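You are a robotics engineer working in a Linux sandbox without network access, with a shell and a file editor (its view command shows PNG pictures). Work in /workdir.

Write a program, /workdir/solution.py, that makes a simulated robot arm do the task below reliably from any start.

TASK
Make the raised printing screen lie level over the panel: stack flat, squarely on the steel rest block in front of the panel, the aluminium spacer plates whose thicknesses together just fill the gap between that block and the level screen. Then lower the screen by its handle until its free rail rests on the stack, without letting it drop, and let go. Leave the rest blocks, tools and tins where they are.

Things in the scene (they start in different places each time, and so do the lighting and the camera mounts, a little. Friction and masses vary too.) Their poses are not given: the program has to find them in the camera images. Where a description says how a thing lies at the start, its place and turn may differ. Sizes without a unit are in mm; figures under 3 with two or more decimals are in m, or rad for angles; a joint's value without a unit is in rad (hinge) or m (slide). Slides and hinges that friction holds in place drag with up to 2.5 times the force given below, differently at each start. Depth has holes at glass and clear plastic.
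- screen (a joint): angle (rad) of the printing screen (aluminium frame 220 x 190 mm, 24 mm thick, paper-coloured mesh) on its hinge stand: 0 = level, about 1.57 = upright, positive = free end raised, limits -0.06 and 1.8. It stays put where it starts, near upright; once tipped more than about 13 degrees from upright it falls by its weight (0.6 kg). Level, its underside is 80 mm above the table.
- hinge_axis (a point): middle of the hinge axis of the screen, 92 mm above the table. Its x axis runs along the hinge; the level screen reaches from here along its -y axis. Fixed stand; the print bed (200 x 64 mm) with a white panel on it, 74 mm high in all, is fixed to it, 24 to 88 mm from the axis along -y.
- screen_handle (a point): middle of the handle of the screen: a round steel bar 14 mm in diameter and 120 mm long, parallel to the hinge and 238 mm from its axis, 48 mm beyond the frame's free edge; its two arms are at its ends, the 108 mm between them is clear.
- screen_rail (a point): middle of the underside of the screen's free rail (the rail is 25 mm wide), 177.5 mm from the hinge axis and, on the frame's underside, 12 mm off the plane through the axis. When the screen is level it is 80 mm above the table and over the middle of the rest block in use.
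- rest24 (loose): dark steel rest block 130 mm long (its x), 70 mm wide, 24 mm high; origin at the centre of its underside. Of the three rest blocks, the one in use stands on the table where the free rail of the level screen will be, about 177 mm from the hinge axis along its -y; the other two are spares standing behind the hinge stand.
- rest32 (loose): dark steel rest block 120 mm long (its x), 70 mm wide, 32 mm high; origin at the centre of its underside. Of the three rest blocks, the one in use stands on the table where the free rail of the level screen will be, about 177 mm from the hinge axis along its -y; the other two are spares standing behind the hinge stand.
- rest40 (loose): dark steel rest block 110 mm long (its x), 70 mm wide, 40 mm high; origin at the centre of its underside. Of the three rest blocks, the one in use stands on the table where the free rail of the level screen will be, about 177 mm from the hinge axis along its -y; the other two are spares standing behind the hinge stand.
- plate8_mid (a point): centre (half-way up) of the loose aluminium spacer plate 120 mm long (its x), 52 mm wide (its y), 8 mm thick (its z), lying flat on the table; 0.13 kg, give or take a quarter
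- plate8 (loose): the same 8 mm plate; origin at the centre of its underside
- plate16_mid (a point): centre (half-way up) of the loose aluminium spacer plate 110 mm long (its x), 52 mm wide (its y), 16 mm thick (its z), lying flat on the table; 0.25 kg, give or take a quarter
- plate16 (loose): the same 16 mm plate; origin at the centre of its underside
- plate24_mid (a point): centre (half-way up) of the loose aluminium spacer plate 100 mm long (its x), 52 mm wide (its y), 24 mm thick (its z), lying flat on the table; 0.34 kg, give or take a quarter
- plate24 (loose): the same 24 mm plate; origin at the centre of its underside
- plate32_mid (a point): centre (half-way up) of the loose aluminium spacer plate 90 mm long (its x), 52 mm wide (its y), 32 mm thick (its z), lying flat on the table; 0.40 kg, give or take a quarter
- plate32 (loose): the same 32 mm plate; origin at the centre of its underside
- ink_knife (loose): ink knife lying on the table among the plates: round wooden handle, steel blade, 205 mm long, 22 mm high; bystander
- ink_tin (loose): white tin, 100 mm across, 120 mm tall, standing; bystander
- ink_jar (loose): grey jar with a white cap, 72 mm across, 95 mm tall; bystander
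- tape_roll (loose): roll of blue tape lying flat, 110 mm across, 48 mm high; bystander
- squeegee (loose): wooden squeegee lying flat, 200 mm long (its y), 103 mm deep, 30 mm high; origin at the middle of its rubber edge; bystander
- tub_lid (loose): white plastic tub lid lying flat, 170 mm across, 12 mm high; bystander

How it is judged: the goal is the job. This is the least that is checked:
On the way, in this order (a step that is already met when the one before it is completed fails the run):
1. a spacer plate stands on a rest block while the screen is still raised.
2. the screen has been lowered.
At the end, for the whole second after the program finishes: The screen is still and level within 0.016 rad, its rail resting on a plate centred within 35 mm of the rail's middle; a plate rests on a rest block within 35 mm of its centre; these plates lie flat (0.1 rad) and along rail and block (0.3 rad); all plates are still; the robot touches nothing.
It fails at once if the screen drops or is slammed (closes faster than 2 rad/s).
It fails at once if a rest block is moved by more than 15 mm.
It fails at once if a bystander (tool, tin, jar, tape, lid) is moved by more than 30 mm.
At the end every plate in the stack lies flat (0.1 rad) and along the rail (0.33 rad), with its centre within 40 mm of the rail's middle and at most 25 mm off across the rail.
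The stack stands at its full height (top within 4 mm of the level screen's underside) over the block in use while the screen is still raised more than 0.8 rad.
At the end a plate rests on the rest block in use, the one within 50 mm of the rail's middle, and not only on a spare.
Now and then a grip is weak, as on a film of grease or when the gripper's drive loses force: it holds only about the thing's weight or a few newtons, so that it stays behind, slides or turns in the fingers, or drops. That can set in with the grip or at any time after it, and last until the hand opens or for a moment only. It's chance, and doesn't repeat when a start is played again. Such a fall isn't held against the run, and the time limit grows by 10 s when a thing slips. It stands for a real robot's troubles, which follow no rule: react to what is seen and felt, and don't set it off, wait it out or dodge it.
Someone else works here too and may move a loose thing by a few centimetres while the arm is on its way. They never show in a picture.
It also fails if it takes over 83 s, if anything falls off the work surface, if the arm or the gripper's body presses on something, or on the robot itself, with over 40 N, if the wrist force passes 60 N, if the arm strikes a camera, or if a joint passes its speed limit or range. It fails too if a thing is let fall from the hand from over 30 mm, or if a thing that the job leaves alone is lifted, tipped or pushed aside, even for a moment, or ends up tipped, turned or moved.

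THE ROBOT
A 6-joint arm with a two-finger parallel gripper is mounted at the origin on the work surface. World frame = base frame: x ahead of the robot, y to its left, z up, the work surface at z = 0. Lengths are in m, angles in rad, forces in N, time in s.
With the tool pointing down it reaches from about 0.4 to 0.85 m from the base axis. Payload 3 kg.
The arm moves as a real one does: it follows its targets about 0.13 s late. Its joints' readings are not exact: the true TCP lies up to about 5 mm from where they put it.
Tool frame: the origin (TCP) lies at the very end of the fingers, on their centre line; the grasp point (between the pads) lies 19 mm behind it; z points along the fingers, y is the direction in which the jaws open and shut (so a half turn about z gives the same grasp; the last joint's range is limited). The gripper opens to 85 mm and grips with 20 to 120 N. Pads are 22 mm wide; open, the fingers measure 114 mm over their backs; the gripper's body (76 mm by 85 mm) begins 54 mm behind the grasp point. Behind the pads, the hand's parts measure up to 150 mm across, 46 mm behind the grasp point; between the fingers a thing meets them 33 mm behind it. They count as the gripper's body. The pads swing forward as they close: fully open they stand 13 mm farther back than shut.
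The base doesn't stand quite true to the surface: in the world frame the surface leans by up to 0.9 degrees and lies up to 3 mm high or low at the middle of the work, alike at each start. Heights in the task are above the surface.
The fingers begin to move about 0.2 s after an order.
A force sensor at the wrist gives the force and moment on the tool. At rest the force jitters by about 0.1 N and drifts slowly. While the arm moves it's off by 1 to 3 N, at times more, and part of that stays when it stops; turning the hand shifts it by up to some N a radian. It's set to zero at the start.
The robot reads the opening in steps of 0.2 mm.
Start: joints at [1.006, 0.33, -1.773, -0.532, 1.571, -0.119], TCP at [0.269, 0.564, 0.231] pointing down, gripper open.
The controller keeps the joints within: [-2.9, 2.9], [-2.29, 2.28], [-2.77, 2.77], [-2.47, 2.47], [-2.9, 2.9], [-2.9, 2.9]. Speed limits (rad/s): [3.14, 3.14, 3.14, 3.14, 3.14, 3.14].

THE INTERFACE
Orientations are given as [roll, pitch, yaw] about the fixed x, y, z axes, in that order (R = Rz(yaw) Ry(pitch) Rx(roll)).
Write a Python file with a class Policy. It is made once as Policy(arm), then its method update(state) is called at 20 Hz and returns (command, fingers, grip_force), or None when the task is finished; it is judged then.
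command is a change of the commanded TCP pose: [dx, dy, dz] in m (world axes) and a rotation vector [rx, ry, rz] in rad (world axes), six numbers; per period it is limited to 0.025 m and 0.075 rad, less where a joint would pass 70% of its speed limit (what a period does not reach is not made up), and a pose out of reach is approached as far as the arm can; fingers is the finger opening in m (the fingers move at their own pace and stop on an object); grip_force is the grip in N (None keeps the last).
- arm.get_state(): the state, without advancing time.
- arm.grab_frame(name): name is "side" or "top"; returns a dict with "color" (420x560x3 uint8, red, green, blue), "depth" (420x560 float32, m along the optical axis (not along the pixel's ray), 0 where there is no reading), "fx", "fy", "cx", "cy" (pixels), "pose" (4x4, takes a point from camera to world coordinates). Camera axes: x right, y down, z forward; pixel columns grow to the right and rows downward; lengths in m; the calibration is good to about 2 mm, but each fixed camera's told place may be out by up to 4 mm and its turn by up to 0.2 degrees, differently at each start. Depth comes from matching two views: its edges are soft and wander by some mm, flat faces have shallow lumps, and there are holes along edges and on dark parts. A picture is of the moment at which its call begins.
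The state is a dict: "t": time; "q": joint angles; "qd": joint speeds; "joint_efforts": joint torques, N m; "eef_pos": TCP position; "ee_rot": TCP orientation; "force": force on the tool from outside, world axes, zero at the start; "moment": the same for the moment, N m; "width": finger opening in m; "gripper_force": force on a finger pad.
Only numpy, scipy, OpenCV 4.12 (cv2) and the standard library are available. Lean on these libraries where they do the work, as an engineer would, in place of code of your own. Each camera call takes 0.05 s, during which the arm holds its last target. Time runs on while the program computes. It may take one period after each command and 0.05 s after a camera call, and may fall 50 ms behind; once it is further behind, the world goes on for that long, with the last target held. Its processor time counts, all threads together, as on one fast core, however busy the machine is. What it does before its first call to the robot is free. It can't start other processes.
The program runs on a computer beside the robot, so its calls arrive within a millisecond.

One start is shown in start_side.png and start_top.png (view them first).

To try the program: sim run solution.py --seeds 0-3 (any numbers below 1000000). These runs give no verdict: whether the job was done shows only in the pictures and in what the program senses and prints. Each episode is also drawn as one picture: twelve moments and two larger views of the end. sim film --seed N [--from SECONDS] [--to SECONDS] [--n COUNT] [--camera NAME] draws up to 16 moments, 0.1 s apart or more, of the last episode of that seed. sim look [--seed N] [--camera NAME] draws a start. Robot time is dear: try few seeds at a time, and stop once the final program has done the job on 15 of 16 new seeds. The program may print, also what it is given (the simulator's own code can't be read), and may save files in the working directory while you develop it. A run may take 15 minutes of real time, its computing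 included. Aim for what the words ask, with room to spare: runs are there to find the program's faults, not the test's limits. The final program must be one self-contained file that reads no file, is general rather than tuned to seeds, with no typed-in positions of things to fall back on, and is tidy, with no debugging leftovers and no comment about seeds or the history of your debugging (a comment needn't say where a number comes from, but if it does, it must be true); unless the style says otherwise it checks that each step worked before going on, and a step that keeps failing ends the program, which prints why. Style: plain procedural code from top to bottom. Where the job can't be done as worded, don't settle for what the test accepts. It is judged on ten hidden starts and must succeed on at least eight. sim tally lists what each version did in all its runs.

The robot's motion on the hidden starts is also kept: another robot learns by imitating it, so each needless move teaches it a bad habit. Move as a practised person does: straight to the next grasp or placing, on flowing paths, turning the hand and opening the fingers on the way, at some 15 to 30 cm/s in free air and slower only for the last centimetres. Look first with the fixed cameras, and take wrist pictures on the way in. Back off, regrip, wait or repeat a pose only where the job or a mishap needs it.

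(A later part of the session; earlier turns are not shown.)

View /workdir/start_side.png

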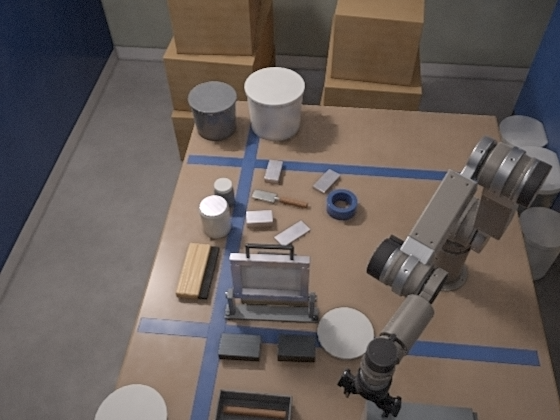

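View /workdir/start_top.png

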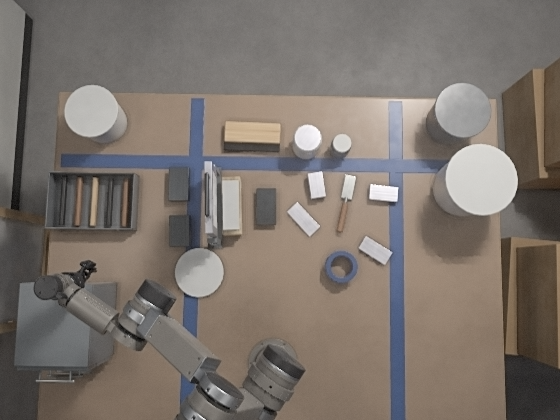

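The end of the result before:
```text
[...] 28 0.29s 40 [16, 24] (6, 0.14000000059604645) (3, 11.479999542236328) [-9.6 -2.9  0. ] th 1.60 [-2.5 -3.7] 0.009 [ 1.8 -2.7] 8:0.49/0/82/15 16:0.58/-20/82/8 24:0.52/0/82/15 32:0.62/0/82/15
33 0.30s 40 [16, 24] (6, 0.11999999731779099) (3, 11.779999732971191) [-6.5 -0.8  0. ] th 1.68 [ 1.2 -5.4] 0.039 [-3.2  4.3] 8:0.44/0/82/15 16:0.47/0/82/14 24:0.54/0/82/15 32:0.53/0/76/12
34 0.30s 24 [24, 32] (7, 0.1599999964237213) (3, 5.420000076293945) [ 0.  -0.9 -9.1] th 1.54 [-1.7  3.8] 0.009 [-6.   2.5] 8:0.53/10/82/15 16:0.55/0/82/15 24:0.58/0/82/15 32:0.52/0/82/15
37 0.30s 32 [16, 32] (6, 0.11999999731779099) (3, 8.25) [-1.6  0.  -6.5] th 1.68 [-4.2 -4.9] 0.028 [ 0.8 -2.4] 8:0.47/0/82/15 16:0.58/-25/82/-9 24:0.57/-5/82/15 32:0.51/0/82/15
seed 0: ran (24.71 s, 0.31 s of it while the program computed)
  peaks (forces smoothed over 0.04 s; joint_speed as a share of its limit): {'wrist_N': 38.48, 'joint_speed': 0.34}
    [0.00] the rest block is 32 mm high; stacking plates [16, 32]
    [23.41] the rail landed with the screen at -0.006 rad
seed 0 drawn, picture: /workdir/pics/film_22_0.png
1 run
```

View /workdir/pics/film_22_0.png

```bash
cd /workdir; cat > lg.py <<'E'
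import pickle,sys,numpy as np,cv2
np.set_printoptions(precision=1,suppress=True,linewidth=200,floatmode='fixed')
L,F=pickle.load(open('data/run%s.pkl'%sys.argv[1],'rb'))
a,b,k=(float(sys.argv[2]),float(sys.argv[3]),int(sys.argv[4])) if len(sys.argv)>2 else (0,0,1)
for st,pose,p,w in [l for l in L if a<=l[0]['t']<=b][::k]:
    print('%.2f'%st['t'],st['eef_pos']*1000,(p-st['eef_pos'])*1000,'%.2f %.2f'%tuple(pose[3:]),'F',st['force'],'w %.1f g %.0f'%(st['width']*1000,st['gripper_force']))
ims=[]
for n,t,p,f in F:
    im=cv2.resize(f['color'][110:310,170:430,::-1],None,fx=1.5,fy=1.5,interpolation=cv2.INTER_CUBIC);cv2.putText(im,'%.2f z%.0f'%(t,p[2]*1000),(3,20),0,.7,(0,255,255),2);ims.append(im)
ims=ims[:30]
while len(ims)%5: ims.append(ims[0]*0)
cv2.imwrite('m.png',np.vstack([np.hstack(ims[i:i+5]) for i in range(0,len(ims),5)]))
E
python3 lg.py 0 0 30 2
```

View /workdir/m.png

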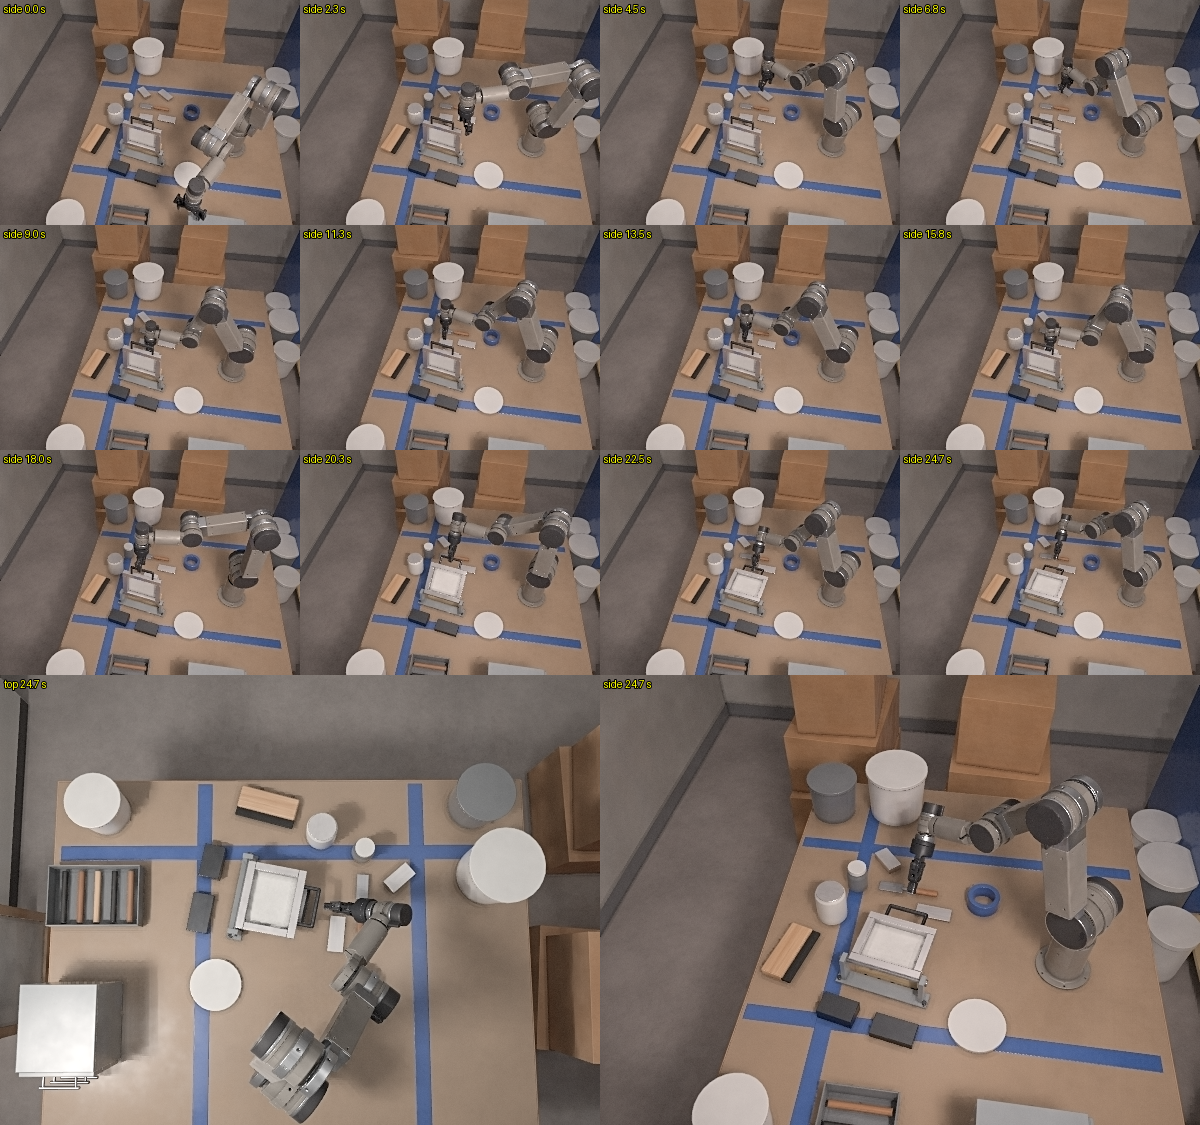

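```text
0.00 [269.4 563.7 230.8] [ 1.2 -2.5  1.2] 1.12 0.00 F [0.0 0.0 0.0] w 85.4 g 0
0.51 [269.3 563.5 230.5] [  5.8 -11.7   6.1] 1.10 0.00 F [ 0.2  0.7 -0.2] w 85.4 g 0
0.61 [270.2 559.7 233.4] [ 12.7 -24.2  11.3] 1.07 0.00 F [-1.2  0.8 -1.2] w 85.4 g 0
0.71 [277.2 550.5 242.8] [ 15.9 -36.3  12.4] 1.02 0.00 F [-1.1  0.5  0.3] w 81.9 g 0
0.81 [285.9 533.0 251.5] [ 17.5 -40.4  14.4] 0.97 0.00 F [-0.9  0.1 -0.4] w 81.9 g 0
0.91 [295.9 512.5 261.9] [ 17.7 -41.6  14.7] 0.93 0.00 F [ 0.2 -0.4 -0.9] w 81.9 g 0
1.01 [306.2 491.2 272.7] [ 17.7 -41.8  14.6] 0.88 0.00 F [ 1.1  0.3 -0.5] w 81.9 g 0
1.11 [316.6 469.7 283.3] [ 17.6 -41.9  14.6] 0.84 0.00 F [ 0.9  0.3 -0.2] w 81.9 g 0
1.21 [326.9 448.1 294.0] [ 17.6 -41.9  14.6] 0.79 0.00 F [ 1.6  0.7 -0.4] w 81.9 g 0
1.31 [337.4 426.4 304.7] [ 17.4 -41.8  14.5] 0.75 0.00 F [-0.3  0.2 -0.4] w 81.9 g 0
1.41 [347.8 404.7 315.4] [ 17.3 -41.6  14.5] 0.70 0.00 F [ 1.1  0.6 -0.6] w 81.9 g 0
1.51 [357.8 382.7 325.3] [ 17.6 -41.3  15.3] 0.65 0.00 F [ 2.1  0.1 -0.2] w 81.9 g 0
1.61 [366.8 360.0 332.9] [ 18.9 -40.1  18.4] 0.61 0.00 F [1.6 0.7 0.9] w 81.9 g 0
1.71 [376.5 338.1 342.1] [ 17.7 -37.2  17.7] 0.57 0.00 F [ 2.3 -0.4 -0.2] w 81.9 g 0
1.81 [386.3 317.5 352.1] [ 14.8 -34.6  13.5] 0.53 0.00 F [ 1.7 -0.4 -0.4] w 81.9 g 0
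1.91 [394.4 298.7 359.9] [ 12.6 -34.3   9.8] 0.50 0.00 F [ 2.4 -1.3  0.3] w 81.9 g 0
2.01 [401.1 280.3 365.4] [ 11.1 -36.4   6.6] 0.46 0.00 F [ 2.6 -1.2  0.2] w 81.9 g 0
2.11 [407.7 261.4 370.6] [  9.2 -39.5   1.9] 0.42 0.00 F [ 2.0 -0.8 -0.0] w 81.9 g 0
2.21 [414.4 241.3 376.1] [  7.4 -44.8  -3.4] 0.37 0.00 F [ 1.0 -0.9  0.8] w 81.9 g 0
2.31 [419.6 218.0 377.0] [  6.1 -42.3  -5.2] 0.34 0.00 F [ 2.2 -0.5  0.9] w 81.9 g 0
2.41 [424.2 194.9 377.0] [  4.6 -40.2  -8.4] 0.30 0.00 F [ 3.2 -1.6 -0.1] w 81.9 g 0
2.51 [427.6 173.3 374.9] [  3.6 -39.2 -11.9] 0.26 0.00 F [ 1.9 -2.1 -0.3] w 81.9 g 0
2.61 [428.9 152.0 369.3] [  3.7 -37.0 -13.7] 0.22 0.00 F [ 2.4 -2.1 -0.8] w 81.9 g 0
2.71 [431.1 131.9 363.3] [  2.5 -38.9 -18.4] 0.18 0.00 F [ 2.6 -1.2 -0.3] w 81.9 g 0
2.81 [432.7 111.6 355.1] [  2.0 -42.0 -21.6] 0.13 0.00 F [ 3.1 -1.7 -0.0] w 81.9 g 0
2.91 [434.0  89.3 344.5] [  1.7 -43.1 -22.5] 0.09 0.00 F [ 3.3 -2.6 -0.2] w 81.9 g 0
3.01 [435.3  66.2 333.2] [  1.5 -43.3 -22.6] 0.04 0.00 F [ 1.8 -3.5  0.4] w 81.9 g 0
3.11 [436.4  42.9 322.7] [  1.4 -43.4 -23.6] -0.00 0.00 F [ 3.9 -1.4 -0.3] w 81.9 g 0
3.21 [437.6  19.6 313.6] [  1.3 -43.4 -25.9] -0.05 0.00 F [ 2.6 -3.2  0.3] w 81.9 g 0
3.31 [438.8  -3.7 302.5] [  1.1 -43.4 -26.3] -0.10 0.00 F [ 3.9 -3.6 -0.2] w 81.9 g 0
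3.41 [440.1 -27.1 291.1] [  0.8 -43.4 -26.4] -0.14 0.00 F [ 2.3 -3.4  0.4] w 81.9 g 0
3.51 [441.4 -50.5 279.7] [  0.6 -43.3 -26.4] -0.19 0.00 F [ 3.8 -2.8 -0.8] w 81.9 g 0
3.61 [442.7 -74.0 268.3] [  0.3 -43.2 -26.4] -0.23 0.00 F [ 3.0 -2.8 -1.4] w 81.9 g 0
3.71 [444.0 -97.4 256.9] [  0.1 -43.1 -26.5] -0.28 0.00 F [ 3.1 -4.3 -0.0] w 81.9 g 0
3.81 [ 445.3 -120.9  245.5] [ -0.2 -43.0 -26.5] -0.32 0.00 F [ 3.6 -3.9 -0.5] w 81.9 g 0
3.91 [ 446.6 -144.4  234.0] [ -0.4 -42.9 -26.6] -0.37 0.00 F [ 3.9 -3.7 -0.5] w 81.9 g 0
4.01 [ 447.5 -167.7  222.3] [ -0.3 -42.9 -26.3] -0.42 0.00 F [ 3.3 -3.3  0.2] w 81.9 g 0
4.11 [ 446.7 -189.9  208.2] [  1.6 -44.0 -23.7] -0.46 0.00 F [ 3.9 -4.5  0.7] w 81.9 g 0
4.21 [ 446.7 -212.5  195.4] [  2.6 -44.8 -22.3] -0.51 0.00 F [ 3.9 -4.7  0.4] w 81.9 g 0
4.31 [ 448.0 -235.9  184.2] [  2.4 -44.7 -22.5] -0.55 0.00 F [ 3.2 -4.4 -0.4] w 81.9 g 0
4.46 [ 449.3 -268.3  168.4] [  2.4 -43.5 -22.1] -0.61 0.00 F [ 3.5 -3.7 -0.4] w 81.9 g 0
4.56 [ 450.9 -289.8  158.4] [  1.9 -44.1 -23.6] -0.66 0.00 F [ 3.7 -4.0 -0.7] w 81.9 g 0
4.71 [ 451.8 -317.4  144.6] [  1.4 -28.0 -19.2] -0.68 0.00 F [ 2.6 -5.7  0.6] w 81.9 g 0
4.86 [ 452.7 -337.5  131.8] [  1.0 -19.2 -21.7] -0.70 0.00 F [ 3.0 -5.7 -0.0] w 81.9 g 0
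4.96 [ 453.5 -347.3  122.1] [  0.6 -16.1 -30.2] -0.72 0.00 F [ 3.0 -5.7  0.5] w 81.9 g 0
5.11 [ 454.0 -357.1  105.9] [  0.1  -8.6 -30.5] -0.72 0.00 F [ 2.1 -5.7  0.5] w 81.9 g 0
5.26 [ 454.2 -362.4   84.2] [ -0.0  -3.4 -36.4] -0.72 0.00 F [ 2.9 -6.2  0.6] w 81.9 g 0
5.36 [ 455.1 -364.2   68.0] [ -0.9  -1.6 -41.4] -0.72 0.00 F [ 2.8 -5.4  1.1] w 81.9 g 0
5.46 [ 455.2 -364.6   46.2] [ -1.1  -1.2 -31.9] -0.72 0.00 F [ 2.3 -6.0 -0.0] w 81.9 g 0
5.56 [ 454.5 -364.0   27.6] [ -0.3  -1.8 -17.6] -0.72 0.00 F [ 3.0 -5.4 -0.2] w 81.9 g 0
5.66 [ 454.5 -364.1   17.4] [ -0.4  -1.7 -10.3] -0.72 0.00 F [ 3.1 -5.3 -0.4] w 81.9 g 0
5.76 [ 454.7 -364.7   12.1] [-0.6 -1.1 -7.3] -0.72 0.00 F [ 3.0 -5.9  0.0] w 81.9 g 0
5.86 [ 454.5 -365.1    8.2] [-0.3 -0.7 -3.8] -0.72 0.00 F [ 2.9 -5.5 -0.1] w 81.9 g 0
5.96 [ 454.3 -365.3    6.1] [-0.2 -0.5 -1.6] -0.72 0.00 F [ 2.8 -5.3 -0.3] w 81.9 g 0
6.06 [ 454.3 -365.4    5.4] [-0.2 -0.4 -1.0] -0.72 0.00 F [ 2.9 -5.5  0.0] w 81.9 g 0
6.16 [ 454.3 -365.5    5.2] [-0.1 -0.3 -0.7] -0.72 0.00 F [ 2.8 -5.4  0.0] w 69.5 g 0
6.26 [ 454.3 -365.5    5.1] [-0.1 -0.3 -0.6] -0.72 0.00 F [ 2.8 -5.5 -0.0] w 55.2 g 0
6.36 [ 454.5 -365.9    5.4] [-0.4  0.1  0.1] -0.72 0.00 F [ 3.0 -5.5  0.4] w 50.8 g 48
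6.46 [ 454.5 -365.9    5.5] [-0.4  0.1  9.1] -0.72 0.00 F [ 3.1 -5.6  0.3] w 50.8 g 48
6.56 [ 454.8 -366.2    7.5] [-0.6  0.4 24.9] -0.72 0.00 F [ 2.2 -6.3 -3.5] w 50.8 g 48
6.66 [ 455.8 -367.3   19.6] [-1.6  1.9 29.0] -0.72 0.00 F [ 3.8 -5.5 -2.8] w 50.8 g 48
6.76 [ 457.1 -368.6   37.2] [-2.3  6.2 23.2] -0.72 0.00 F [ 3.0 -6.1 -1.2] w 50.8 g 48
6.86 [ 456.7 -368.1   51.7] [-0.8 12.0 17.9] -0.71 0.00 F [ 3.1 -6.0 -1.1] w 50.8 g 48
6.96 [ 455.6 -366.4   63.2] [ 2.2 20.6 12.6] -0.69 0.00 F [ 2.1 -6.5 -1.4] w 50.8 g 48
7.06 [ 456.1 -359.4   71.6] [ 4.0 26.6  6.7] -0.67 0.00 F [ 2.4 -6.5 -1.2] w 50.8 g 48
7.16 [ 457.9 -346.5   76.5] [ 5.1 30.2  1.8] -0.65 0.00 F [ 3.1 -4.8 -0.4] w 50.8 g 48
7.26 [ 460.1 -330.3   77.6] [ 7.3 38.5  0.5] -0.61 0.00 F [ 2.6 -5.7 -1.8] w 50.8 g 48
7.36 [ 463.1 -309.2   76.8] [ 9.0 43.6  1.0] -0.57 0.00 F [ 3.2 -5.9 -1.6] w 50.8 g 48
7.46 [ 467.8 -284.9   76.9] [ 9.0 45.6  0.7] -0.53 0.00 F [ 2.7 -4.3 -1.8] w 50.8 g 48
7.56 [ 472.6 -259.1   76.6] [ 9.0 46.0  0.6] -0.50 0.00 F [ 3.4 -4.7 -2.4] w 50.8 g 48
7.66 [ 477.3 -232.9   76.4] [ 9.0 46.1  0.6] -0.46 0.00 F [ 2.5 -5.2 -2.2] w 50.8 g 48
7.76 [ 482.0 -206.7   76.1] [ 9.0 46.2  0.6] -0.42 0.00 F [ 2.7 -4.3 -1.4] w 50.8 g 48
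7.86 [ 486.7 -180.6   75.9] [ 9.0 46.3  0.5] -0.38 0.00 F [ 3.7 -4.5 -1.1] w 50.8 g 48
7.96 [ 491.5 -154.3   75.6] [ 8.9 46.3  0.5] -0.34 0.00 F [ 3.0 -4.1 -2.2] w 50.8 g 48
8.06 [ 496.2 -128.1   75.4] [ 9.0 46.4  0.5] -0.30 0.00 F [ 3.2 -3.9 -2.7] w 50.8 g 48
8.16 [ 500.9 -102.0   75.1] [ 8.5 43.8  0.5] -0.27 0.00 F [ 2.3 -4.3 -2.0] w 50.8 g 48
8.26 [505.3 -76.6  75.1] [ 7.1 35.1 -0.7] -0.24 0.00 F [ 4.3 -3.9 -2.0] w 50.8 g 48
8.36 [508.0 -55.2  75.1] [ 6.6 26.2 -4.9] -0.22 0.00 F [ 3.0 -4.7 -1.9] w 50.8 g 48
8.46 [509.7 -38.7  73.7] [  6.2  17.2 -10.5] -0.21 0.00 F [ 2.9 -3.1 -1.0] w 50.8 g 48
8.56 [512.3 -27.6  68.9] [  4.1   9.0 -15.9] -0.21 0.00 F [ 3.4 -3.5 -1.4] w 50.8 g 48
8.66 [514.5 -21.1  61.0] [  2.0   2.7 -13.1] -0.21 0.00 F [ 3.5 -4.1 -2.6] w 50.8 g 48
8.76 [515.1 -18.7  52.8] [ 1.4  0.3 -9.0] -0.21 0.00 F [ 3.9 -3.0 -2.3] w 50.8 g 48
8.86 [515.7 -18.3  47.6] [ 0.8 -0.2 -7.8] -0.21 0.00 F [ 3.0 -3.6 -2.7] w 50.8 g 48
8.96 [516.1 -18.2  43.4] [ 0.4 -0.2 -7.6] -0.21 0.00 F [ 3.2 -4.0 -2.0] w 50.8 g 48
9.06 [516.3 -18.2  39.3] [ 0.2 -0.2 -5.0] -0.21 0.00 F [ 2.8 -3.8 -2.1] w 50.8 g 48
9.16 [516.3 -18.2  36.2] [ 0.2 -0.2 -2.7] -0.21 0.00 F [ 3.3 -3.6 -2.1] w 50.8 g 48
9.26 [516.4 -18.2  34.8] [ 0.0 -0.3 -2.0] -0.21 0.00 F [ 3.1 -3.7 -2.0] w 50.8 g 48
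9.36 [516.5 -18.2  33.9] [-0.0 -0.2 -1.9] -0.21 0.00 F [ 3.2 -3.4 -2.0] w 50.8 g 48
9.46 [516.6 -18.2  33.1] [-0.1 -0.2 -2.0] -0.21 0.00 F [ 1.8 -3.3  3.0] w 50.8 g 49
9.56 [517.3 -18.3  33.1] [-0.8 -0.1  0.6] -0.21 0.00 F [ 1.7 -3.1  8.7] w 50.8 g 49
9.66 [517.3 -18.3  33.1] [-0.8 -0.1  0.6] -0.21 0.00 F [ 1.8 -3.5  6.4] w 50.8 g 49
9.76 [517.3 -18.3  33.1] [-0.8 -0.1  0.6] -0.21 0.00 F [ 1.8 -3.5  6.5] w 50.8 g 49
9.86 [517.3 -18.3  33.1] [-0.8 -0.1  5.2] -0.21 0.00 F [ 2.8 -3.7 -0.1] w 63.8 g 0
9.96 [516.8 -18.3  34.2] [-0.3 -0.2 17.5] -0.21 0.00 F [ 2.9 -3.7 -1.0] w 72.0 g 0
10.06 [517.2 -18.3  42.4] [-0.6 -0.3 26.7] -0.21 0.00 F [ 3.5 -2.7 -0.8] w 72.0 g 0
10.16 [517.1 -18.3  56.7] [ 0.5 -2.8 24.3] -0.20 0.00 F [ 3.1 -2.8 -0.5] w 72.0 g 0
10.26 [516.9 -18.2  70.4] [ 3.0 -8.2 20.2] -0.20 0.00 F [ 2.2 -3.3 -0.3] w 72.0 g 0
10.36 [518.5 -18.9  82.1] [  7.3 -21.5  20.9] -0.17 0.00 F [ 3.1 -3.5 -0.1] w 77.7 g 0
10.51 [522.3 -26.8  94.8] [  8.9 -26.7  14.7] -0.15 0.00 F [ 3.0 -3.2  0.0] w 81.9 g 0
10.66 [529.5 -43.2 106.0] [ 11.4 -33.4  11.3] -0.11 0.00 F [ 3.6 -3.6  0.5] w 81.9 g 0
10.76 [535.6 -57.1 111.6] [ 13.1 -38.1  10.5] -0.08 0.00 F [ 2.4 -3.9  0.8] w 81.9 g 0
10.91 [544.9 -78.7 119.5] [  8.5 -27.7   2.0] -0.06 0.00 F [ 3.9 -3.4 -0.5] w 81.9 g 0
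11.06 [553.6 -96.9 125.6] [  4.6 -20.9 -11.9] -0.04 0.00 F [ 3.6 -2.8  0.9] w 81.9 g 0
11.16 [ 556.5 -106.5  121.3] [  4.2 -17.1 -21.9] -0.03 0.00 F [ 2.7 -2.6  0.6] w 81.9 g 0
11.31 [ 559.0 -117.3  109.1] [  2.3  -7.7 -23.5] -0.03 0.00 F [ 3.0 -3.7  1.1] w 81.9 g 0
11.46 [ 561.1 -122.5   91.7] [  0.2  -2.6 -35.7] -0.03 0.00 F [ 3.5 -3.4  0.5] w 81.9 g 0
11.56 [ 563.6 -124.0   76.1] [ -2.3  -1.1 -44.3] -0.03 0.00 F [ 2.7 -3.3  0.9] w 81.9 g 0
11.71 [ 565.0 -124.8   49.3] [ -3.7  -0.3 -24.8] -0.03 0.00 F [ 2.9 -3.3  0.5] w 81.9 g 0
11.81 [ 564.4 -124.6   34.8] [ -3.1  -0.5 -13.2] -0.03 0.00 F [ 2.8 -3.1 -0.6] w 81.9 g 0
11.91 [ 564.0 -124.5   27.4] [-2.7 -0.6 -8.8] -0.03 0.00 F [ 3.4 -3.0  0.2] w 81.9 g 0
12.01 [ 563.7 -124.8   23.2] [-2.4 -0.3 -7.7] -0.03 0.00 F [ 3.1 -3.3 -0.5] w 81.9 g 0
12.11 [ 563.2 -125.2   19.7] [-1.9  0.1 -7.2] -0.03 0.00 F [ 3.2 -3.1  0.0] w 81.9 g 0
12.21 [ 562.7 -125.3   16.3] [-1.4  0.2 -6.8] -0.03 0.00 F [ 2.9 -3.2  0.4] w 81.9 g 0
12.31 [ 562.2 -125.2   12.9] [-0.9  0.1 -6.3] -0.03 0.00 F [ 3.0 -2.9  0.1] w 81.9 g 0
12.41 [ 561.6 -125.0    9.5] [-0.3 -0.1 -3.8] -0.03 0.00 F [ 2.6 -2.6 -0.2] w 81.9 g 0
12.51 [ 561.1 -124.8    7.0] [ 0.1 -0.3 -1.3] -0.03 0.00 F [ 3.1 -2.4 -0.3] w 81.9 g 0
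12.61 [ 561.0 -124.8    6.2] [ 0.3 -0.3 -0.5] -0.03 0.00 F [ 3.1 -2.8  0.1] w 81.9 g 0
12.71 [ 561.0 -124.8    6.0] [ 0.3 -0.3 -0.4] -0.03 0.00 F [ 3.3 -2.8  0.1] w 76.4 g 0
12.81 [ 561.0 -124.8    6.0] [ 0.3 -0.3 -0.3] -0.03 0.00 F [ 3.4 -2.4  0.1] w 62.5 g 0
12.91 [ 561.3 -125.0    6.4] [ 0.0 -0.1 -0.7] -0.03 0.00 F [ 3.9 -2.8  7.3] w 51.2 g 50
13.01 [ 561.2 -125.0    6.3] [ 0.0 -0.1  3.9] -0.03 0.00 F [ 3.3 -2.7  1.5] w 51.2 g 49
13.11 [ 561.2 -125.0    6.3] [ 0.1 -0.1 17.3] -0.03 0.00 F [ 3.7 -2.7 -4.1] w 51.2 g 49
13.21 [ 560.9 -124.9   12.3] [ 0.4 -0.2 33.4] -0.03 0.00 F [ 3.1 -3.1 -5.0] w 51.2 g 48
13.31 [ 561.2 -124.9   28.0] [-0.2  0.6 36.3] -0.03 0.00 F [ 3.4 -3.0 -4.7] w 51.2 g 48
13.41 [ 561.6 -125.1   48.0] [-2.0  4.0 28.1] -0.03 0.00 F [ 3.7 -2.9 -3.2] w 51.2 g 48
13.51 [ 560.9 -124.9   64.1] [-3.8  9.7 20.8] -0.04 0.00 F [ 3.2 -2.4 -3.3] w 51.2 g 48
13.61 [ 558.6 -123.4   75.9] [-5.3 17.3 14.9] -0.06 0.00 F [ 3.1 -3.5 -3.5] w 51.2 g 48
13.71 [ 555.6 -117.3   84.2] [-7.1 22.8  9.1] -0.08 0.00 F [ 2.8 -3.8 -3.4] w 51.2 g 48
13.81 [ 551.7 -106.7   89.8] [-11.1  31.1   3.6] -0.11 0.00 F [ 2.7 -4.1 -2.9] w 51.2 g 48
13.91 [544.5 -91.9  90.5] [-13.4  38.5   2.7] -0.15 0.00 F [ 3.2 -4.8 -3.1] w 51.2 g 48
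14.01 [535.8 -72.0  90.1] [-11.0  33.8   1.5] -0.18 0.00 F [ 2.7 -3.3 -2.6] w 51.2 g 48
14.11 [528.1 -53.1  89.8] [-7.9 25.7 -2.3] -0.19 0.00 F [ 3.0 -2.6 -2.7] w 51.2 g 48
14.21 [522.2 -38.9  87.6] [-4.8 18.2 -7.2] -0.21 0.00 F [ 3.3 -2.9 -4.1] w 51.2 g 48
14.31 [519.4 -29.3  86.2] [ -2.9  10.8 -14.8] -0.21 0.00 F [ 3.1 -2.9 -2.0] w 51.2 g 48
14.41 [517.6 -23.6  79.9] [ -1.1   5.1 -12.9] -0.21 0.00 F [ 3.4 -3.3 -3.6] w 51.2 g 48
14.51 [516.7 -21.3  73.0] [ -0.2   2.8 -10.0] -0.21 0.00 F [ 3.2 -3.2 -3.2] w 51.2 g 48
14.61 [516.6 -20.1  67.7] [-0.1  1.6 -8.8] -0.21 0.00 F [ 3.2 -3.8 -3.5] w 51.2 g 48
14.71 [516.6 -19.4  63.1] [-0.1  0.9 -7.8] -0.21 0.00 F [ 3.3 -3.6 -3.6] w 51.2 g 48
14.81 [516.5 -18.8  58.9] [-0.0  0.4 -4.7] -0.21 0.00 F [ 3.5 -3.3 -3.5] w 51.2 g 48
14.91 [516.5 -18.5  56.0] [ 0.0  0.1 -2.6] -0.21 0.00 F [ 2.9 -3.7 -4.0] w 51.2 g 48
15.01 [516.5 -18.4  54.7] [-0.0 -0.0 -2.1] -0.21 0.00 F [ 2.9 -3.7 -3.6] w 51.2 g 48
15.11 [516.6 -18.3  53.8] [-0.1 -0.1 -2.0] -0.21 0.00 F [ 3.2 -3.4 -3.7] w 51.2 g 48
15.21 [516.6 -18.3  53.0] [-0.1 -0.1 -2.1] -0.21 0.00 F [ 1.9 -3.6  3.1] w 51.2 g 49
15.31 [517.1 -18.4  53.0] [-0.7 -0.1  0.6] -0.21 0.00 F [ 0.7 -3.1 10.7] w 51.2 g 50
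15.41 [517.2 -18.4  53.0] [-0.7 -0.0  0.6] -0.21 0.00 F [ 1.2 -3.5  8.6] w 51.2 g 50
15.51 [517.2 -18.4  53.0] [-0.7 -0.1  0.6] -0.21 0.00 F [ 1.1 -3.4  8.3] w 51.2 g 50
15.61 [517.1 -18.4  52.9] [-0.6 -0.0  5.2] -0.21 0.00 F [ 3.4 -3.9  0.5] w 64.2 g 0
15.71 [516.3 -18.2  53.7] [ 0.2 -0.2 17.9] -0.21 0.00 F [ 3.6 -3.5 -0.4] w 72.0 g 0
15.81 [515.7 -18.1  61.3] [ 0.8 -0.3 32.8] -0.21 0.00 F [ 3.3 -3.7 -0.6] w 72.0 g 0
15.91 [513.6 -17.8  75.6] [ 3.1  0.3 46.3] -0.21 0.00 F [ 4.1 -3.0 -1.2] w 72.0 g 0
16.01 [512.7 -17.6  97.7] [ 4.4  3.4 51.9] -0.21 0.00 F [ 2.6 -3.6  0.4] w 72.0 g 0
16.11 [513.5 -16.2 124.2] [ 4.4  7.2 52.8] -0.21 0.01 F [ 3.4 -3.8  0.4] w 72.0 g 0
16.21 [514.2 -13.1 151.4] [ 4.5 10.9 52.7] -0.21 0.01 F [ 3.4 -4.7 -0.6] w 72.0 g 0
16.31 [515.3  -8.0 178.4] [ 4.4 12.6 52.7] -0.20 0.02 F [ 3.3 -4.6  0.1] w 59.0 g 0
16.41 [516.4  -1.5 205.3] [ 4.2 13.0 52.8] -0.20 0.02 F [ 2.3 -4.4  0.6] w 50.0 g 0
16.51 [517.7   5.2 232.2] [ 3.9 13.1 53.0] -0.20 0.03 F [ 3.3 -3.0  0.4] w 50.0 g 0
16.61 [518.9  12.0 259.1] [ 3.7 13.0 52.4] -0.20 0.03 F [ 3.3 -3.8 -0.3] w 50.0 g 0
16.71 [520.1  18.8 285.9] [ 3.2 11.6 45.4] -0.20 0.04 F [ 3.0 -2.7  0.4] w 50.0 g 0
16.81 [521.2  24.9 309.9] [ 3.1 11.6 35.1] -0.20 0.04 F [ 3.3 -3.1  1.2] w 50.0 g 0
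16.91 [522.0  30.6 328.1] [ 3.7 13.6 27.4] -0.20 0.04 F [ 3.7 -3.8  0.3] w 50.0 g 0
17.01 [523.1  37.3 341.6] [ 4.4 16.8 21.9] -0.20 0.04 F [ 3.4 -4.4  0.5] w 50.0 g 0
17.11 [524.6  45.8 352.1] [ 5.3 20.5 17.0] -0.20 0.04 F [ 3.2 -3.4  1.1] w 50.0 g 0
17.21 [526.7  56.6 362.9] [ 5.8 22.7  8.9] -0.20 0.04 F [ 3.5 -4.1 -0.4] w 50.0 g 0
17.31 [529.5  69.2 370.6] [ 6.0 25.6  1.5] -0.20 0.04 F [ 2.3 -3.7  0.4] w 50.0 g 0
17.41 [532.6  83.1 372.7] [ 6.0 27.2 -2.6] -0.20 0.04 F [ 3.1 -3.8 -0.4] w 50.0 g 0
17.51 [535.4  98.6 371.7] [ 5.7 24.3 -5.9] -0.20 0.04 F [ 3.4 -3.2 -0.3] w 50.0 g 0
17.61 [537.1 112.9 367.4] [ 6.0 19.7 -9.4] -0.20 0.04 F [ 3.2 -2.5 -0.5] w 50.0 g 0
17.71 [541.0 125.1 363.9] [  3.2  13.2 -19.7] -0.20 0.04 F [ 2.1 -3.2 -0.4] w 50.0 g 0
17.86 [545.0 135.4 356.4] [ -0.7   3.3 -21.5] -0.20 0.04 F [ 3.5 -2.7  0.4] w 50.0 g 0
17.96 [545.4 138.2 345.3] [ -1.1   0.4 -17.4] -0.20 0.04 F [ 2.9 -2.5  0.3] w 50.0 g 0
18.06 [545.3 139.0 336.3] [ -1.1  -0.3 -15.4] -0.20 0.04 F [ 3.1 -3.5 -0.1] w 50.0 g 0
18.16 [545.0 139.0 328.1] [ -0.8  -0.3 -14.2] -0.20 0.04 F [ 3.0 -3.7 -0.2] w 50.0 g 0
18.26 [544.8 138.9 320.5] [ -0.5  -0.3 -12.8] -0.20 0.04 F [ 3.0 -3.7  0.0] w 50.0 g 0
18.36 [544.6 138.9 313.3] [-0.3 -0.3 -6.6] -0.20 0.04 F [ 3.3 -3.5  0.5] w 50.0 g 0
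18.46 [544.4 138.9 308.9] [-0.1 -0.3 -2.1] -0.20 0.04 F [ 3.1 -3.6 -0.2] w 50.0 g 0
18.56 [544.4 138.9 307.7] [-0.2 -0.3 -1.0] -0.20 0.04 F [ 2.9 -3.5  0.3] w 50.0 g 0
18.66 [544.4 138.9 307.5] [-0.1 -0.3 -0.8] -0.20 0.04 F [ 3.4 -3.5 -0.2] w 36.7 g 0
18.76 [544.4 138.9 307.4] [-0.1 -0.3 -0.7] -0.20 0.04 F [ 3.1 -3.4  0.2] w 21.8 g 0
18.86 [544.4 138.9 307.5] [-0.1 -0.3 -0.7] -0.20 0.04 F [ 3.0 -3.8  5.1] w 13.2 g 25
18.96 [544.4 138.9 307.5] [-0.7 -3.3 -1.0] -0.20 0.05 F [ 2.9 -4.0  5.8] w 13.2 g 25
19.06 [544.5 139.3 307.4] [ -2.3 -10.7  -1.6] -0.20 0.07 F [-0.2 -5.6 17.2] w 13.2 g 26
19.16 [544.5 138.6 307.2] [ -4.7 -21.0  -2.1] -0.20 0.09 F [-7.6 -2.8 34.3] w 13.2 g 28
19.26 [543.0 130.9 306.6] [ -6.3 -28.1  -3.8] -0.20 0.13 F [-2.4 -4.0 30.2] w 13.2 g 28
19.36 [540.6 119.0 304.8] [ -6.9 -31.4  -6.0] -0.20 0.16 F [ 3.5 -5.1 22.2] w 13.2 g 27
19.46 [537.6 104.0 301.5] [ -6.9 -31.3  -7.8] -0.20 0.20 F [ 3.6 -6.6 21.8] w 13.2 g 27
19.56 [534.6  88.6 296.9] [ -6.8 -30.5  -9.5] -0.20 0.23 F [ 6.7 -8.6 18.4] w 13.2 g 27
19.66 [531.6  73.6 291.1] [ -6.5 -29.5 -11.2] -0.20 0.27 F [ 8.8 -8.2 15.2] w 13.2 g 27
19.76 [528.8  59.1 284.3] [ -6.2 -28.5 -13.0] -0.20 0.30 F [ 9.6 -9.8 13.5] w 13.2 g 27
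19.86 [526.0  45.1 276.5] [ -5.8 -27.2 -14.7] -0.20 0.34 F [ 11.9 -10.0   9.1] w 13.2 g 27
19.96 [523.3  32.8 269.1] [ -4.5 -26.8 -18.3] -0.20 0.37 F [ 40.7   0.1 -15.5] w 13.2 g 24
20.06 [521.1  21.0 260.3] [ -3.7 -26.0 -21.3] -0.20 0.41 F [20.9 -2.4 -4.4] w 13.2 g 25
20.16 [518.8   8.0 248.6] [ -3.6 -23.4 -21.8] -0.20 0.44 F [-11.2  -9.4  10.6] w 13.2 g 27
20.26 [516.6  -3.7 236.5] [ -3.9 -21.3 -22.4] -0.20 0.48 F [-16.8 -11.5  12.9] w 13.2 g 27
20.36 [514.6 -13.9 224.3] [ -4.0 -19.7 -23.7] -0.20 0.51 F [-10.4 -10.8   8.9] w 13.2 g 27
20.46 [512.7 -23.1 211.6] [ -3.7 -18.2 -25.3] -0.20 0.55 F [-3.0 -9.6  6.5] w 13.2 g 27
20.56 [511.0 -31.4 198.1] [ -3.4 -16.5 -26.6] -0.20 0.58 F [-0.0 -9.8  5.3] w 13.2 g 27
20.66 [509.5 -39.0 183.8] [ -3.0 -14.5 -27.5] -0.20 0.62 F [  0.3 -11.3   4.5] w 13.2 g 27
20.76 [508.2 -45.5 168.8] [ -2.6 -12.5 -28.0] -0.20 0.65 F [ -0.4 -11.7   3.6] w 13.2 g 27
20.86 [507.2 -50.9 153.5] [ -2.1 -10.2 -26.6] -0.20 0.68 F [  0.7 -12.6   4.3] w 13.2 g 28
20.96 [506.4 -55.0 138.7] [ -1.7  -8.1 -23.6] -0.20 0.71 F [  1.7 -12.4   3.2] w 13.2 g 28
21.06 [505.8 -57.8 125.4] [ -1.4  -6.5 -20.1] -0.20 0.73 F [  2.4 -12.0   2.2] w 13.2 g 28
21.16 [505.4 -59.6 114.1] [ -1.2  -5.3 -16.4] -0.20 0.74 F [  3.6 -10.8   1.8] w 13.2 g 28
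21.26 [505.2 -60.5 104.8] [ -1.0  -4.6 -12.4] -0.20 0.75 F [  5.3 -10.8   1.5] w 13.2 g 28
21.36 [505.1 -61.0  97.8] [-0.8 -4.3 -8.3] -0.20 0.76 F [  8.1 -11.9   1.5] w 13.2 g 28
21.46 [505.0 -61.2  93.1] [-0.6 -4.3 -4.7] -0.20 0.76 F [ 11.9 -13.2   0.6] w 13.2 g 28
21.56 [504.9 -61.2  90.5] [-0.2 -4.5 -3.3] -0.20 0.77 F [ 15.1 -14.8   0.8] w 13.2 g 28
21.66 [504.9 -61.3  88.9] [ 0.3 -4.8 -2.9] -0.20 0.77 F [ 18.9 -16.9   0.7] w 13.2 g 28
21.76 [504.9 -61.2  87.5] [ 1.0 -5.2 -2.7] -0.20 0.77 F [ 24.0 -19.8   1.1] w 13.2 g 28
21.86 [504.9 -61.3  85.9] [ 1.7 -5.6 -2.3] -0.20 0.77 F [ 20.8 -17.7   1.0] w 13.2 g 28
21.96 [504.9 -61.3  84.2] [ 2.1 -5.8 -1.8] -0.20 0.78 F [ 15.2 -14.5   0.9] w 13.2 g 28
22.06 [504.9 -61.3  82.5] [ 2.3 -5.9 -1.3] -0.20 0.78 F [ 11.4 -12.5   1.0] w 13.2 g 28
22.16 [504.9 -61.3  81.1] [ 2.5 -6.1 -1.0] -0.20 0.78 F [  9.3 -12.4   0.6] w 13.2 g 28
22.26 [504.9 -61.3  79.7] [ 2.6 -6.2 -0.8] -0.20 0.78 F [  9.2 -12.1   0.8] w 13.2 g 28
22.36 [504.8 -61.3  78.4] [ 2.8 -6.3 -0.6] -0.20 0.79 F [  9.2 -11.7   0.8] w 13.2 g 28
22.46 [504.9 -61.3  77.1] [ 2.9 -6.4 -0.6] -0.20 0.79 F [ 7.6 -9.7  0.5] w 13.2 g 28
22.56 [505.1 -61.2  76.4] [ 2.6 -6.5  2.0] -0.20 0.78 F [-17.6 -10.2  30.6] w 13.2 g 30
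22.66 [505.2 -61.2  76.4] [ 2.5 -6.5  2.0] -0.20 0.78 F [-19.5  -8.3  30.1] w 13.2 g 30
22.76 [505.2 -61.2  76.4] [ 2.5 -6.5  2.1] -0.20 0.78 F [-19.8  -8.2  30.2] w 13.2 g 30
22.86 [505.1 -61.1  76.3] [ 2.0 -9.7  5.4] -0.20 0.78 F [ 3.2 -3.1  0.4] w 26.5 g 0
22.96 [506.4 -63.1  77.4] [ -1.1 -17.0  14.1] -0.20 0.78 F [ 2.9 -2.8  0.1] w 35.9 g 0
23.06 [505.7 -69.2  82.4] [ -3.4 -26.0  25.0] -0.20 0.78 F [ 2.7 -3.3  0.7] w 35.9 g 0
23.16 [504.0 -80.3  93.4] [ -4.3 -27.7  27.5] -0.20 0.78 F [ 2.6 -2.5  0.6] w 35.9 g 0
23.26 [501.9 -94.1 107.6] [ -3.5 -20.6  20.3] -0.20 0.78 F [ 2.8 -3.9  1.6] w 35.9 g 0
23.36 [ 500.0 -104.9  118.8] [ -1.8 -10.8  10.1] -0.20 0.78 F [ 3.3 -3.8  1.5] w 35.9 g 0
```

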